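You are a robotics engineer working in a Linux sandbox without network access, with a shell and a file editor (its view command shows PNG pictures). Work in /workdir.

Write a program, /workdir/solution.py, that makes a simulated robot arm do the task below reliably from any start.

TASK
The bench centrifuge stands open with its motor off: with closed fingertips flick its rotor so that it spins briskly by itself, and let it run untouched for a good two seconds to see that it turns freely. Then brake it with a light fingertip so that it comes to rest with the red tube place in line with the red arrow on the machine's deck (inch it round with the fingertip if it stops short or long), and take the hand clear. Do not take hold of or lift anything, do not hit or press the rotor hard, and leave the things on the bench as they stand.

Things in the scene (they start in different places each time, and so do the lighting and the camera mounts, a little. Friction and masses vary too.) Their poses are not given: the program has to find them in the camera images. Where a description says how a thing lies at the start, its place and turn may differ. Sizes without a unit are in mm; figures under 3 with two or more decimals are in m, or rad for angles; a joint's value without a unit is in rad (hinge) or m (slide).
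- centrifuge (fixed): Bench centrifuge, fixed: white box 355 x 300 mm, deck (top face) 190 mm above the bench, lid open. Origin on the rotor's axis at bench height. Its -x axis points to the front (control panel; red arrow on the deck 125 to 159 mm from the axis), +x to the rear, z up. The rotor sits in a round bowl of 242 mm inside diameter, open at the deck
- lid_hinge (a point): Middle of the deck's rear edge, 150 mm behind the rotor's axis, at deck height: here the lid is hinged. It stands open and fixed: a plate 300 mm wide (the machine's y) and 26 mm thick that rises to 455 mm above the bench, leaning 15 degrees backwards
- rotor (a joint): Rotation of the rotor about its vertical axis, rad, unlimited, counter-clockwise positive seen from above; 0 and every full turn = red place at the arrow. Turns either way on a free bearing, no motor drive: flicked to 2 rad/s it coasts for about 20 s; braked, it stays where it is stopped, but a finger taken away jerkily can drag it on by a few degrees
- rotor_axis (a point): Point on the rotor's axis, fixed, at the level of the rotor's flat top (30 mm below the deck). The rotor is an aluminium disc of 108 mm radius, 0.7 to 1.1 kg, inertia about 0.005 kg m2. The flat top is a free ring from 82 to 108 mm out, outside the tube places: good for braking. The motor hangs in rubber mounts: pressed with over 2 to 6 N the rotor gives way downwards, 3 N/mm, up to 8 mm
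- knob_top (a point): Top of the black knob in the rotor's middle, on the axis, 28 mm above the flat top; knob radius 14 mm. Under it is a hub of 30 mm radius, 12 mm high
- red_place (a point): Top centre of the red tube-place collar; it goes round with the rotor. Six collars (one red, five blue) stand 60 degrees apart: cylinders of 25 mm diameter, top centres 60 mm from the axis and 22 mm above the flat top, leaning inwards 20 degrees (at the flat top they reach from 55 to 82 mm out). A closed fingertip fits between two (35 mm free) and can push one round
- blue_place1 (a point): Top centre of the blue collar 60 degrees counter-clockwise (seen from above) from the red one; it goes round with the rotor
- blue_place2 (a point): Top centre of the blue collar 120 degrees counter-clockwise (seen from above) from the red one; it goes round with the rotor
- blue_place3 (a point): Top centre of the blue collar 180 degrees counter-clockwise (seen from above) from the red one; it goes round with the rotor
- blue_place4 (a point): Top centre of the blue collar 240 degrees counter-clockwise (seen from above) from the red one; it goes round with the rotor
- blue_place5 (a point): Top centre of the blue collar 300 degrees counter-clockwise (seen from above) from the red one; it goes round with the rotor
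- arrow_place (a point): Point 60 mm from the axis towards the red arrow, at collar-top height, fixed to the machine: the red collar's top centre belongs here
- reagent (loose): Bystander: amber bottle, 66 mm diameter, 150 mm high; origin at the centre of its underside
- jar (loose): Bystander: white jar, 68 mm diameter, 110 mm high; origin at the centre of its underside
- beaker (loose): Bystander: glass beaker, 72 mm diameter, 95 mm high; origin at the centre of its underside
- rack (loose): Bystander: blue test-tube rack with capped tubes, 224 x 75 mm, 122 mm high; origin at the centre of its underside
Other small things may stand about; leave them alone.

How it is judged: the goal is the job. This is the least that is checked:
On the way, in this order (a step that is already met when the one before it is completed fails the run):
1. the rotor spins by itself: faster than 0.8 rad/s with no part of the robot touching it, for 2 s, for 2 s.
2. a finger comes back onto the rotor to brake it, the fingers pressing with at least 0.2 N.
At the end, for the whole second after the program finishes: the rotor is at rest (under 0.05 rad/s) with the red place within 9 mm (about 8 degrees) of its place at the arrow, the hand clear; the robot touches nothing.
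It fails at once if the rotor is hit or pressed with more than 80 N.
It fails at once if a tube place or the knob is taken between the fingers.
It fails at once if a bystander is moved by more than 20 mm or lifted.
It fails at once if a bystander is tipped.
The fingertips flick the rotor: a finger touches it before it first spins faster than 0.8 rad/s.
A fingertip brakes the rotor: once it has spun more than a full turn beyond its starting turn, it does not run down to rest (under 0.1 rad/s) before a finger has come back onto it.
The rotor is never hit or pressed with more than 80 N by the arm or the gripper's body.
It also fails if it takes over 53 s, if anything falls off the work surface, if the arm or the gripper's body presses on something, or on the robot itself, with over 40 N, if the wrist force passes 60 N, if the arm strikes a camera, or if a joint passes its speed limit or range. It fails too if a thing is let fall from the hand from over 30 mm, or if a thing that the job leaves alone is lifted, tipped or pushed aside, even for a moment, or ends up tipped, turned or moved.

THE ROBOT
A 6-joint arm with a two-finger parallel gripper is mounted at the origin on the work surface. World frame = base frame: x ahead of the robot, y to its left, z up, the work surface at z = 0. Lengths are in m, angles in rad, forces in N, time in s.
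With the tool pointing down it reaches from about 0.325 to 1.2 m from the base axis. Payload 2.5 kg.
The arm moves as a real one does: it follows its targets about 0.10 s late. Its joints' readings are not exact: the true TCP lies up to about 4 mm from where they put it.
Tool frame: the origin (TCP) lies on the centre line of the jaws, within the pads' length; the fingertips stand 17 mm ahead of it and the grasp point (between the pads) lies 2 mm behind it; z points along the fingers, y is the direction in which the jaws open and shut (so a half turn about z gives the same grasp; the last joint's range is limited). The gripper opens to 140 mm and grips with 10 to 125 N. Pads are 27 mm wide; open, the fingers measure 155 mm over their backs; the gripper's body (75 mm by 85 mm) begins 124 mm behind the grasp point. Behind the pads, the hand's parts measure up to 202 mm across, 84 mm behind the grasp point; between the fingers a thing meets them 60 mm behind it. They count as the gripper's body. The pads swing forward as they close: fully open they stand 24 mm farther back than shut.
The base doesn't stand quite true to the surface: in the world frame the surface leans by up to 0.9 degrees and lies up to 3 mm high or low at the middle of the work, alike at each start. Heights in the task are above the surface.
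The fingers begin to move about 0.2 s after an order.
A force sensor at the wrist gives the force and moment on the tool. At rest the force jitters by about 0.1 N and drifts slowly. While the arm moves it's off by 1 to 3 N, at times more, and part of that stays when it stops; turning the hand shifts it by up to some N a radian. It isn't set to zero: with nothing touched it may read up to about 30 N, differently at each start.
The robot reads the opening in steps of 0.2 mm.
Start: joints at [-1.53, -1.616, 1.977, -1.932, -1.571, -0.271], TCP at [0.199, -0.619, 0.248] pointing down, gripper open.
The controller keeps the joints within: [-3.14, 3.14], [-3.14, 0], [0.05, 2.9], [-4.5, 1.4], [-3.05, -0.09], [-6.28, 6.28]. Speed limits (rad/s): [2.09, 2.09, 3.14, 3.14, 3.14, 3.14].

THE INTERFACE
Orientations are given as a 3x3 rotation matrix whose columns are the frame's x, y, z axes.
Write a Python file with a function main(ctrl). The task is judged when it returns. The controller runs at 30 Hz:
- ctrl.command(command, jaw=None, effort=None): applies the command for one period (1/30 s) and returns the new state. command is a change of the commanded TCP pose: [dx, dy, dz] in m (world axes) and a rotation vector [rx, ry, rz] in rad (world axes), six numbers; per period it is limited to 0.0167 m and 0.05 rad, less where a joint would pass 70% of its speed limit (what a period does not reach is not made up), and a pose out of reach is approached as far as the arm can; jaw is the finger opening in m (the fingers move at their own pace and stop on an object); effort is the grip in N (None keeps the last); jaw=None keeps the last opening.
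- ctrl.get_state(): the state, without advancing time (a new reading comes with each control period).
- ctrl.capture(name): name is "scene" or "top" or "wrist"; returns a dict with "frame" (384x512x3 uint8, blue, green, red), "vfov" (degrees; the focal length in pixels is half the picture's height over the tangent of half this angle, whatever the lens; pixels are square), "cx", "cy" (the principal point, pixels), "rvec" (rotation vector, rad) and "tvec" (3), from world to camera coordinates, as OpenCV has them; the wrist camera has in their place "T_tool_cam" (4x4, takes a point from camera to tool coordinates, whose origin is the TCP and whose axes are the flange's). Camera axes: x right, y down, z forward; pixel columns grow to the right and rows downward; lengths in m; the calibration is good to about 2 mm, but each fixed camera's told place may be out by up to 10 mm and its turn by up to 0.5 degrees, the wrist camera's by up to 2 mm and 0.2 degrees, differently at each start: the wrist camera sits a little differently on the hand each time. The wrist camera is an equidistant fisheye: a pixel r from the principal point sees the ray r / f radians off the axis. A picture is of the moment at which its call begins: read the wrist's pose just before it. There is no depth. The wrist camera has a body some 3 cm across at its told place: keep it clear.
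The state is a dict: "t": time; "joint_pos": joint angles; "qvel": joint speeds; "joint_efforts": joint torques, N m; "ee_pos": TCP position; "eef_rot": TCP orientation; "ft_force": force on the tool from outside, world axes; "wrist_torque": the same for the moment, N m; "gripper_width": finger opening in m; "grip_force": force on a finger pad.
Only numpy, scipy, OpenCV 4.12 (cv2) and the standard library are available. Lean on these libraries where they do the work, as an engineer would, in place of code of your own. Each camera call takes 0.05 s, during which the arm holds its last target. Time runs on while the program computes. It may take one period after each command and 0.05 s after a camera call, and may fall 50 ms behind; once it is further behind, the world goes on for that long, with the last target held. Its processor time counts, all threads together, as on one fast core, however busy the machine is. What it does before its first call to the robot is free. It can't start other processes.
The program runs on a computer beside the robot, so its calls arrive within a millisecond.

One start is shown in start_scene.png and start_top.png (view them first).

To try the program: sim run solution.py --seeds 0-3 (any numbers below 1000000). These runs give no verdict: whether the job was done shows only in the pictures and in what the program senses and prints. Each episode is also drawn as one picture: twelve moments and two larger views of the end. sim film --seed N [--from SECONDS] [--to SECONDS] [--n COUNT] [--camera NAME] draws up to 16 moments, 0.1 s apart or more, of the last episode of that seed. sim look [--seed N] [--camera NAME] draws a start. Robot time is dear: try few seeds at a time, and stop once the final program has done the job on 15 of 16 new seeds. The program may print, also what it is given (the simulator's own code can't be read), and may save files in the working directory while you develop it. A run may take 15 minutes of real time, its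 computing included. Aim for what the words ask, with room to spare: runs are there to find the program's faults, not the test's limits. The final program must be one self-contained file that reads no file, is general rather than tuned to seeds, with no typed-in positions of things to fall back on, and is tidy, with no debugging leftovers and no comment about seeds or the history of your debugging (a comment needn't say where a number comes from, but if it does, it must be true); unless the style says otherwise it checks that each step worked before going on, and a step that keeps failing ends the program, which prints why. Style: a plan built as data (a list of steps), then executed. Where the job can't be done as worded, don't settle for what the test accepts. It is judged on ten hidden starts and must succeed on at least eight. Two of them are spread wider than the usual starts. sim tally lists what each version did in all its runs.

View /workdir/start_scene.png

View /workdir/start_top.png

```bash
cd /workdir; ls -la; sim --help; sim run --help; sim look --help; sim film --help; nproc; python3 -c "import cv2,scipy,numpy;print(cv2.__version__,scipy.__version__)"
```

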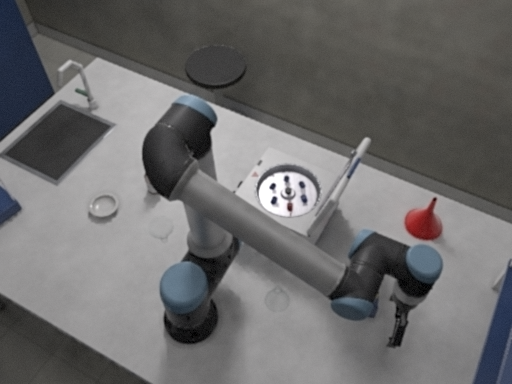

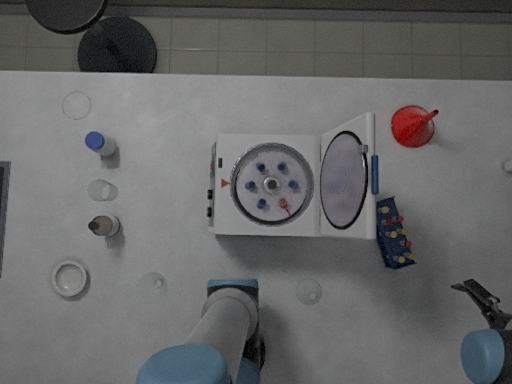

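```text
total 508
drwxr-xr-x  3 agent agent   4096 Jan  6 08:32 .
drwxr-xr-x 23 root  root    4096 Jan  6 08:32 ..
drwxr-xr-x  2 agent agent   4096 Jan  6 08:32 pics
-rw-r--r--  1 agent agent 249756 Jan  1  1970 start_scene.png
-rw-r--r--  1 agent agent 254589 Jan  1  1970 start_top.png
usage: sim [-h] {run,look,film,tally} ...

positional arguments:
  {run,look,film,tally}

options:
  -h, --help            show this help message and exit
usage: sim run [-h] [--seeds SEEDS] [--film] program

positional arguments:
  program

options:
  -h, --help     show this help message and exit
  --seeds SEEDS
  --film
usage: sim look [-h] [--seed SEED] [--camera CAMERA]

options:
  -h, --help       show this help message and exit
  --seed SEED
  --camera CAMERA
usage: sim film [-h] [--seed SEED] [--from START] [--to STOP] [--n N]
                [--camera CAMERA]

options:
  -h, --help       show this help message and exit
  --seed SEED
  --from START
  --to STOP
  --n N
  --camera CAMERA
4
4.12.0 1.16.1
```

```bash
cd /workdir; for s in 1 2 3 4 5 6; do sim look --seed $s --camera top; done; sim look --seed 1 --camera wrist; sim look --seed 1; ls pics; sim tally
```

```text
picture: /workdir/pics/look_1.png
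picture: /workdir/pics/look_2.png
picture: /workdir/pics/look_3.png
picture: /workdir/pics/look_4.png
picture: /workdir/pics/look_5.png
picture: /workdir/pics/look_6.png
picture: /workdir/pics/look_7.png
picture: /workdir/pics/look_8.png
look_1.png
look_2.png
look_3.png
look_4.png
look_5.png
look_6.png
look_7.png
look_8.png
no runs yet
```

```bash
cd /workdir; python3 -c "
import cv2,numpy as np
im=[cv2.imread(f'pics/look_{i}.png') for i in range(1,9)]
print([i.shape for i in im])
im=[cv2.resize(i,(512,384)) for i in im]+[np.zeros((384,512,3),np.uint8)]
cv2.imwrite('m.png',np.vstack([np.hstack(im[i:i+3]) for i in (0,3,6)]))"
```

View /workdir/m.png

```text
[(384, 512, 3), (384, 512, 3), (384, 512, 3), (384, 512, 3), (384, 512, 3), (384, 512, 3), (384, 512, 3), (384, 512, 3)]
```

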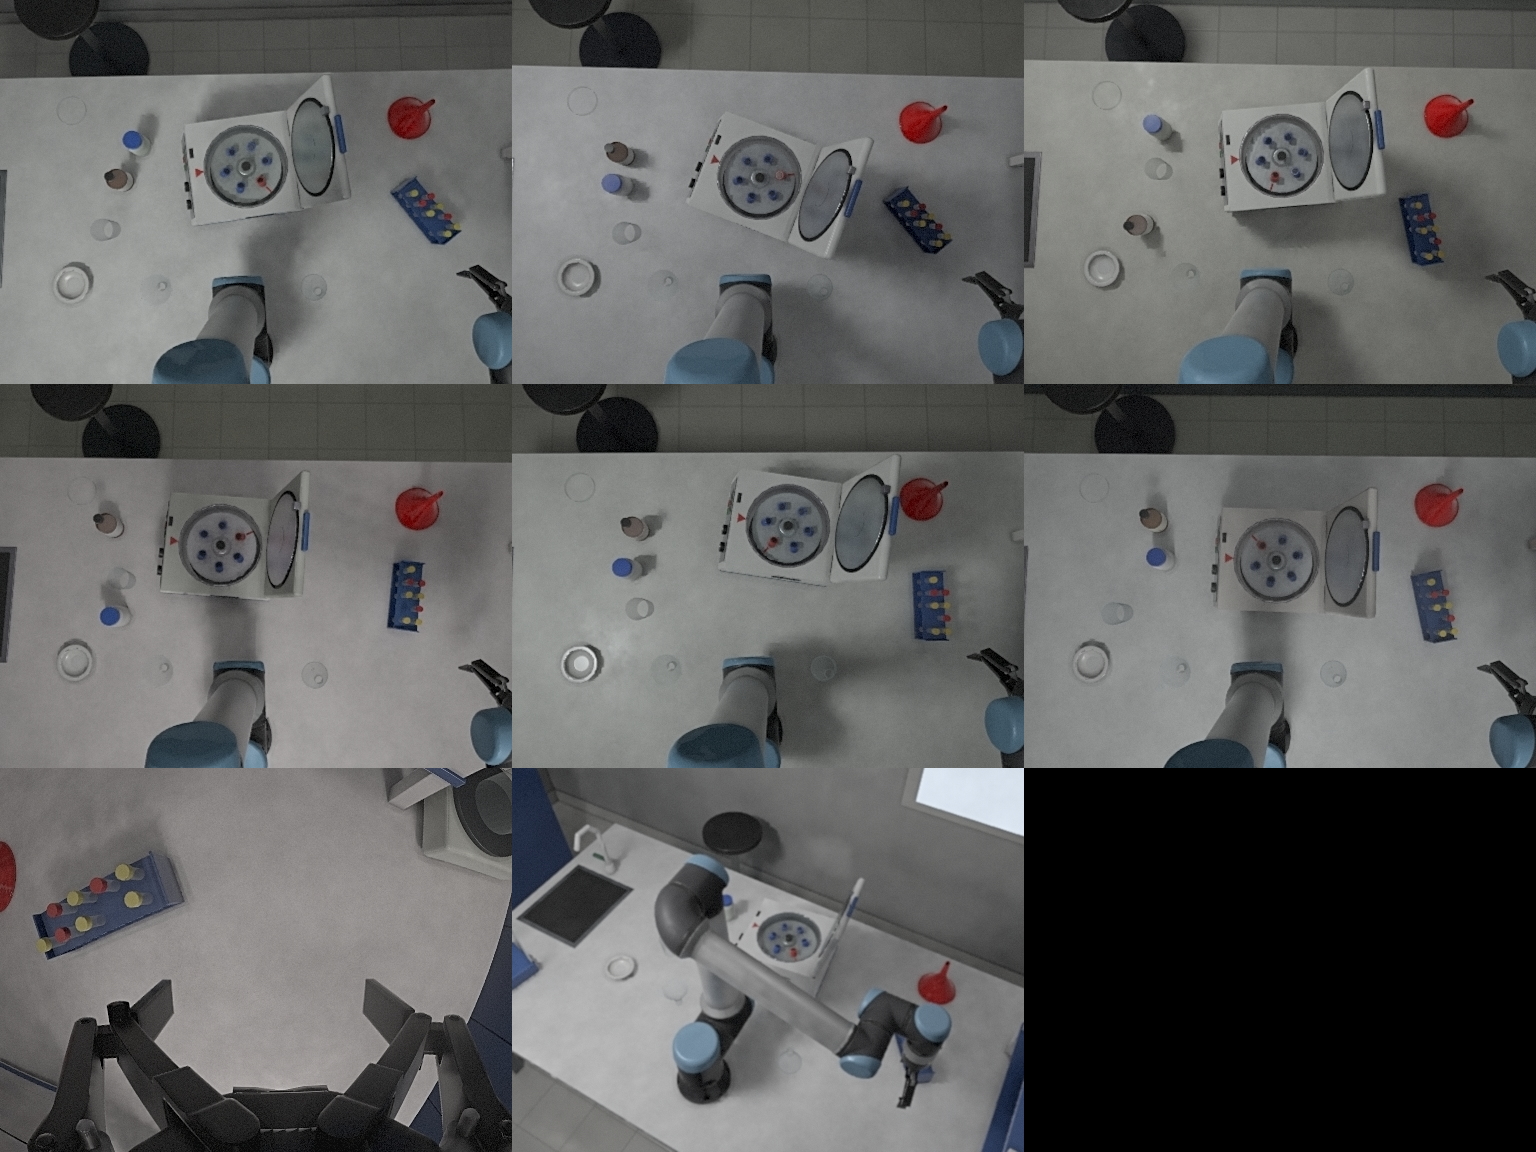

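```bash
cd /workdir; mkdir -p d; cat > p0.py <<'E'
import numpy as np, pickle, time
def main(ctrl):
    np.set_printoptions(precision=4,suppress=True)
    s=ctrl.get_state(); print(s)
    c={n:ctrl.capture(n) for n in ('top','scene','wrist')}
    for n in c: print(n,{k:v for k,v in c[n].items() if k!='frame'})
    pickle.dump((s,c),open('d/p0_%d.pkl'%(time.time()*1000),'wb'))
E
sim run p0.py --seeds 2; ls d
```

```text
seed 2: ran (1.45 s)
  peaks (forces smoothed over 0.04 s; joint_speed as a share of its limit): {'wrist_N': 0.02, 'joint_speed': 0.0}
  printed:
    {'t': 0.0, 'joint_pos': array([-1.53  , -1.6163,  1.9774, -1.9319, -1.5708, -0.271 ]), 'qvel': array([-0.0002, -0.0003,  0.0003,  0.0008,  0.0006, -0.0004]), 'joint_efforts': array([ -0.1942, -40.6423, -44.5732,  -4.2598,  -0.0177,  -0.0119]), 'ee_pos': array([ 0.1994, -0.6187,  0.2482]), 'eef_rot': array([[ 0.3068, -0.9518, -0.    ],
           [-0.9518, -0.3068,  0.    ],
           [-0.    ,  0.    , -1.    ]]), 'ft_force': array([ -0.5947,  -5.7919, -22.4853]), 'wrist_torque': array([ 0.1173, -0.3414,  0.0856]), 'grip_force': 0.0, 'gripper_width': 0.14007999999999998}
    top {'vfov': 54.10446215252396, 'cx': 253.7506756175329, 'cy': 187.22439031130406, 'rvec': array([ 2.1966, -2.1636,  0.1412]), 'tvec': array([-0.0565,  0.5407,  1.2429])}
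    scene {'vfov': 40.685583314829316, 'cx': 268.2368540318176, 'cy': 192.29219498559144, 'rvec': array([ 2.1618, -1.3819,  0.4261]), 'tvec': array([-0.2554,  0.4444,  1.8364])}
    wrist {'vfov': 65.70646984690485, 'cx': 259.4071017099222, 'cy': 191.6625790974867, 'T_tool_cam': array([[ 0.0009, -0.9788, -0.2048,  0.0684],
           [ 1.    ,  0.0007,  0.0008, -0.0083],
           [-0.0006, -0.2048,  0.9788, -0.2069],
           [ 0.    ,  0.    ,  0.    ,  1.    ]])}
1 run
p0_1799224502989.pkl
```

```bash
cd /workdir; cat > t0.py <<'E'
import cv2,numpy as np
ims=[cv2.imread(f'pics/look_{i}.png') for i in range(1,7)]+[cv2.imread('start_top.png')]
rows=[]
for im in ims:
    c=im[90:240,170:340]
    f=cv2.GaussianBlur(c.astype(np.float32),(0,0),1.0)
    b,g,r=cv2.split(f); s=b+g+r+30
    red=(r-np.maximum(g,b))/s; blue=(b-np.maximum(r,g))/s
    rows.append(np.vstack([c,cv2.cvtColor(np.clip(red*1500,0,255).astype(np.uint8),8),cv2.cvtColor(np.clip(blue*1500,0,255).astype(np.uint8),8)]))
cv2.imwrite('m.png',cv2.resize(np.hstack(rows),None,fx=1.6,fy=1.6))
E
python3 t0.py
```

View /workdir/m.png

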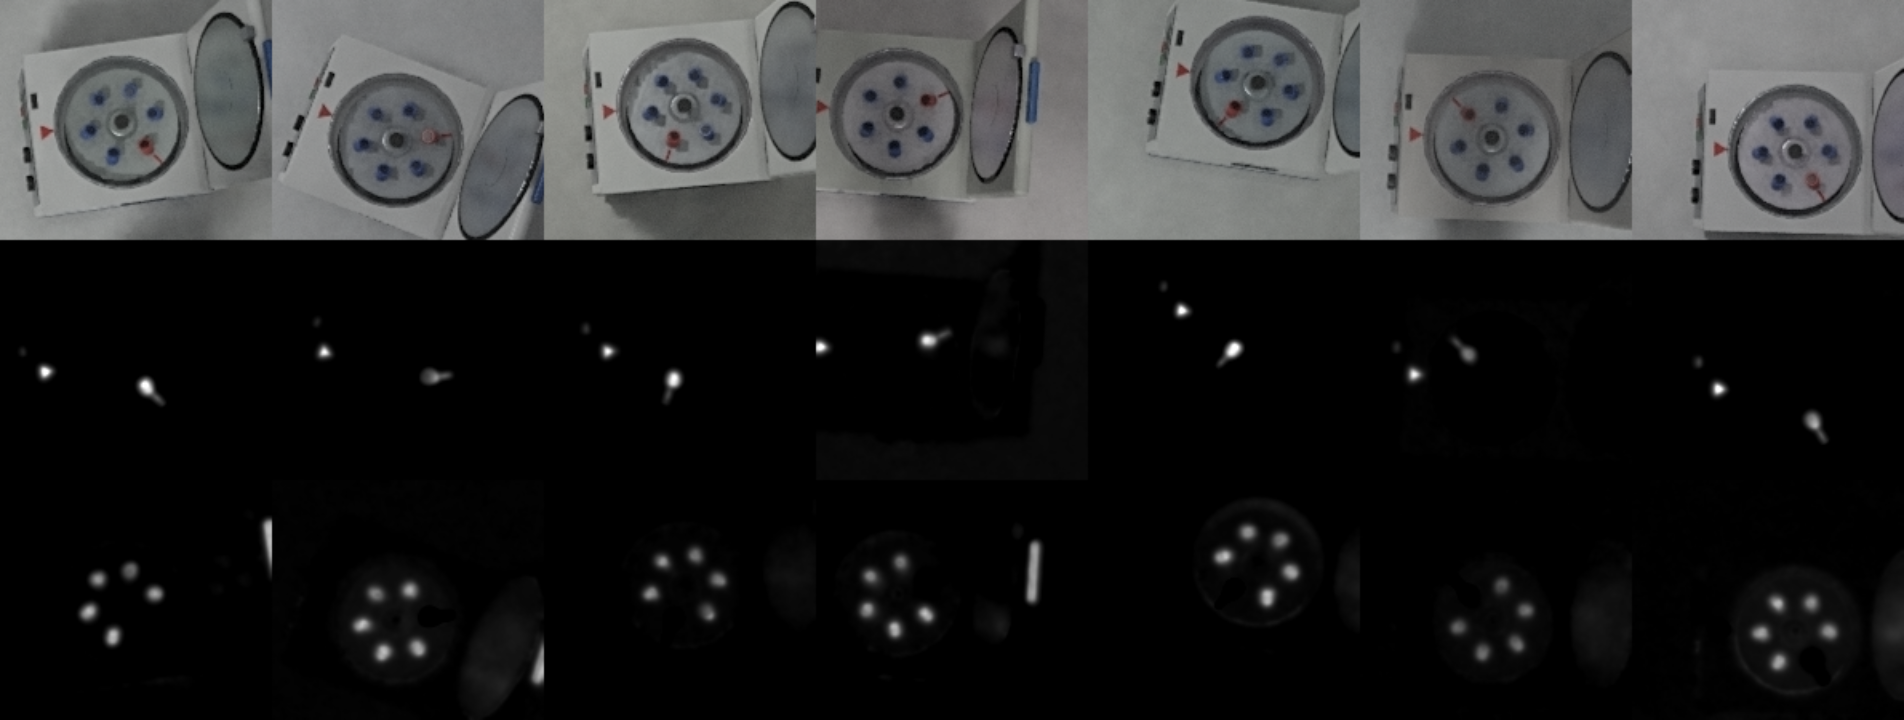

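```bash
cd /workdir; cat > p1.py <<'E'
import numpy as np, pickle, time, cv2
from scipy.spatial.transform import Rotation as Rot
from scipy import ndimage
DT=1/30
def chroma(frame):
    b,g,r=cv2.split(cv2.GaussianBlur(frame.astype(np.float32),(0,0),1.0)); s=b+g+r+30
    return (r-np.maximum(g,b))/s,(b-np.maximum(r,g))/s
def peaks(m):
    m=np.maximum(m,0)
    d=cv2.GaussianBlur(m,(0,0),1.5)-cv2.GaussianBlur(m,(0,0),6)
    v,u=np.nonzero((d==cv2.dilate(d,np.ones((7,7),np.uint8)))&(d>0.012))
    return np.c_[u,v].astype(float),d[v,u]
def back(c,uv,z):
    R=cv2.Rodrigues(np.array(c['rvec']))[0]; o=-R.T@c['tvec']; f=192/np.tan(np.radians(c['vfov'])/2)
    d=np.c_[(uv-[c['cx'],c['cy']])/f,np.ones(len(uv))]@R
    return (o+d*((z-o[2])/d[:,2:3]))[:,:2]
def coarse(c):
    red,blue=chroma(c['frame'])
    B=back(c,peaks(blue)[0],.175); B=B@[1,1j]
    best=None
    for a in B:
        for b in B:
            if .05<abs(a-b)<.08:
                o=a+(b-a)*np.exp(1j*np.pi/3)
                h=o+(a-o)*np.exp(1j*np.pi/3*np.arange(6))
                D=abs(h[:,None]-B); k=D.min(1)<.014
                if best is None or k.sum()>best[0]:
                    A=np.c_[np.ones(6),np.exp(1j*np.pi/3*np.arange(6))][k]
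                    best=(k.sum(),np.linalg.lstsq(A,B[D.argmin(1)][k],rcond=None)[0])
    o=best[1][0]
    uv,w=peaks(red); P=back(c,uv,.19)@[1,1j]; k=abs(abs(P-o)-.145)<.02
    a=P[k][w[k].argmax()]
    print(best,abs(best[1][1]),abs(a-o))
    return np.array([o.real,o.imag]),np.angle(a-o)
def down(yaw): return Rot.from_euler('z',yaw).as_matrix()@np.diag([1,-1,-1.])
def main(ctrl):
    np.set_printoptions(precision=4,suppress=True)
    log=[];pics=[]
    s=ctrl.get_state(); P=s['ee_pos'].copy(); Y=np.arctan2(s['eef_rot'][1,0],s['eef_rot'][0,0])
    top=ctrl.capture('top')
    o,fr=coarse(top); print(o,fr)
    def go(p,y):
        nonlocal P,Y
        s=ctrl.command(np.r_[p-P,0,0,y-Y],jaw=0.,effort=20); P=p;Y=y; log.append((P,Y,s))
    def move(p,y,T):
        p0,y0=P,Y;n=int(T*30)
        for i in range(1,n+1):
            u=i/n;u=u*u*(3-2*u); go(p0+(p-p0)*u,y0+(y-y0)*u)
    def look():
        for i in range(10): go(P,Y)
        s=ctrl.get_state(); pics.append((s,ctrl.capture('wrist'))); print(s['t'],P,s['ee_pos']-P,s['ft_force'],s['joint_pos'],s['gripper_width'])
    y=fr-np.pi/2; e=np.array([np.cos(fr),np.sin(fr)]); x=np.array([np.cos(y),np.sin(y)])
    move(np.r_[P[:2],.53],Y,1.0)
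    move(np.r_[o+.05*e,.53],y,2.8)
    look()
    move(np.r_[o+.03*e-.06*x,.26],y,1.1); look()
    move(np.r_[o+.098*e,.23],y,.7); look()
    pics.append((ctrl.get_state(),ctrl.capture('top')));pics.append((ctrl.get_state(),ctrl.capture('scene')))
    pickle.dump((top,o,fr,pics,log),open('d/p1_%d.pkl'%(time.time()*1000),'wb'))
E
python3 -c "
import p1,pickle,glob,cv2
s,c=pickle.load(open(glob.glob('d/p0*')[0],'rb'));c=c['top']
for f in [f'pics/look_{i}.png' for i in range(1,7)]+['start_top.png']:
  c['frame']=cv2.imread(f);print(p1.coarse(c))
" && sim run p1.py --seeds 2-3
```

```text
(np.int64(5), array([0.58900802-0.01951481j, 0.06254845-0.01522286j])) 0.06437425099933194 0.14215685083365875
(array([ 0.58900802, -0.01951481]), np.float64(1.7255980767408778))
(np.int64(5), array([0.55548964-0.02560499j, 0.06051121-0.02452659j])) 0.06529287898321742 0.14391394655832848
(array([ 0.55548964, -0.02560499]), np.float64(1.2330478162845226))
(np.int64(5), array([0.61792217-0.05579094j, 0.06314069-0.01965024j])) 0.06612774519964937 0.14581478085443855
(array([ 0.61792217, -0.05579094]), np.float64(1.6487865615118824))
(np.int64(5), array([0.60213484+0.05539139j, 0.06316563-0.00389911j])) 0.06328586273526268 0.14112059073968844
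(array([0.60213484, 0.05539139]), np.float64(1.4895521620093652))
(np.int64(5), array([0.66522181-0.1094002j , 0.06178597+0.01985656j])) 0.06489829666044142 0.14544910163824742
(array([ 0.66522181, -0.1094002 ]), np.float64(1.446035384416282))
(np.int64(5), array([0.55845631-0.03928238j, 0.01719615-0.06535945j])) 0.06758376452648682 0.14537995293370504
(array([ 0.55845631, -0.03928238]), np.float64(1.5506083333989105))
(np.int64(5), array([0.5343475 -0.09828722j, 0.05698579-0.03039487j])) 0.06458505078475793 0.14191561467254618
(array([ 0.5343475 , -0.09828722]), np.float64(1.561258545702827))
seed 2: ran (8.2 s)
  peaks (forces smoothed over 0.04 s; joint_speed as a share of its limit): {'wrist_N': 2.25, 'joint_speed': 0.39}
  printed:
    (np.int64(5), array([0.5555-0.0256j, 0.0605-0.0245j])) 0.06529287898321742 0.14391394655832848
    [ 0.5555 -0.0256] 1.2330478162845226
    4.1833 [0.5721 0.0216 0.53  ] [-0. -0.  0.] [ -0.5767  -5.11   -22.3263] [-0.2711 -1.7973  1.63   -1.4035 -1.5708  0.0666] 0.0
    5.6667 [0.5088 0.0226 0.26  ] [-0. -0.  0.] [ -0.6332  -5.1406 -22.3857] [-0.3043 -1.8847  2.1698 -1.8559 -1.5708  0.0334] 0.0
    6.75 [0.588  0.0669 0.23  ] [-0.  0. -0.] [ -0.6847  -5.0986 -22.4896] [-0.1852 -1.7073  2.0932 -1.9566 -1.5708  0.1525] 0.0
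seed 3: ran (8.2 s)
  peaks (forces smoothed over 0.04 s; joint_speed as a share of its limit): {'wrist_N': 2.26, 'joint_speed': 0.38}
  printed:
    (np.int64(5), array([0.5934-0.0359j, 0.0628-0.0191j])) 0.06558383361466681 0.14482799329445978
    [ 0.5934 -0.0359] 1.6490599652799927
    4.1833 [0.5895 0.014  0.53  ] [-0. -0. -0.] [ 6.2724 -0.0221  0.164 ] [-0.2759 -1.7682  1.6076 -1.4102 -1.5708 -0.3541] 0.0
    5.6667 [ 0.5313 -0.0107  0.26  ] [-0.  0. -0.] [ 6.3766 -0.2032  0.5243] [-0.3537 -1.8408  2.1402 -1.8701 -1.5708 -0.432 ] 0.0
    6.75 [0.5858 0.0618 0.23  ] [-0.  0. -0.] [6.3444 0.0123 0.3707] [-0.1947 -1.7123  2.0974 -1.9558 -1.5708 -0.273 ] 0.0
seed 2 drawn, picture: /workdir/pics/film_3_2.png
seed 3 drawn, picture: /workdir/pics/film_3_3.png
2 run
```

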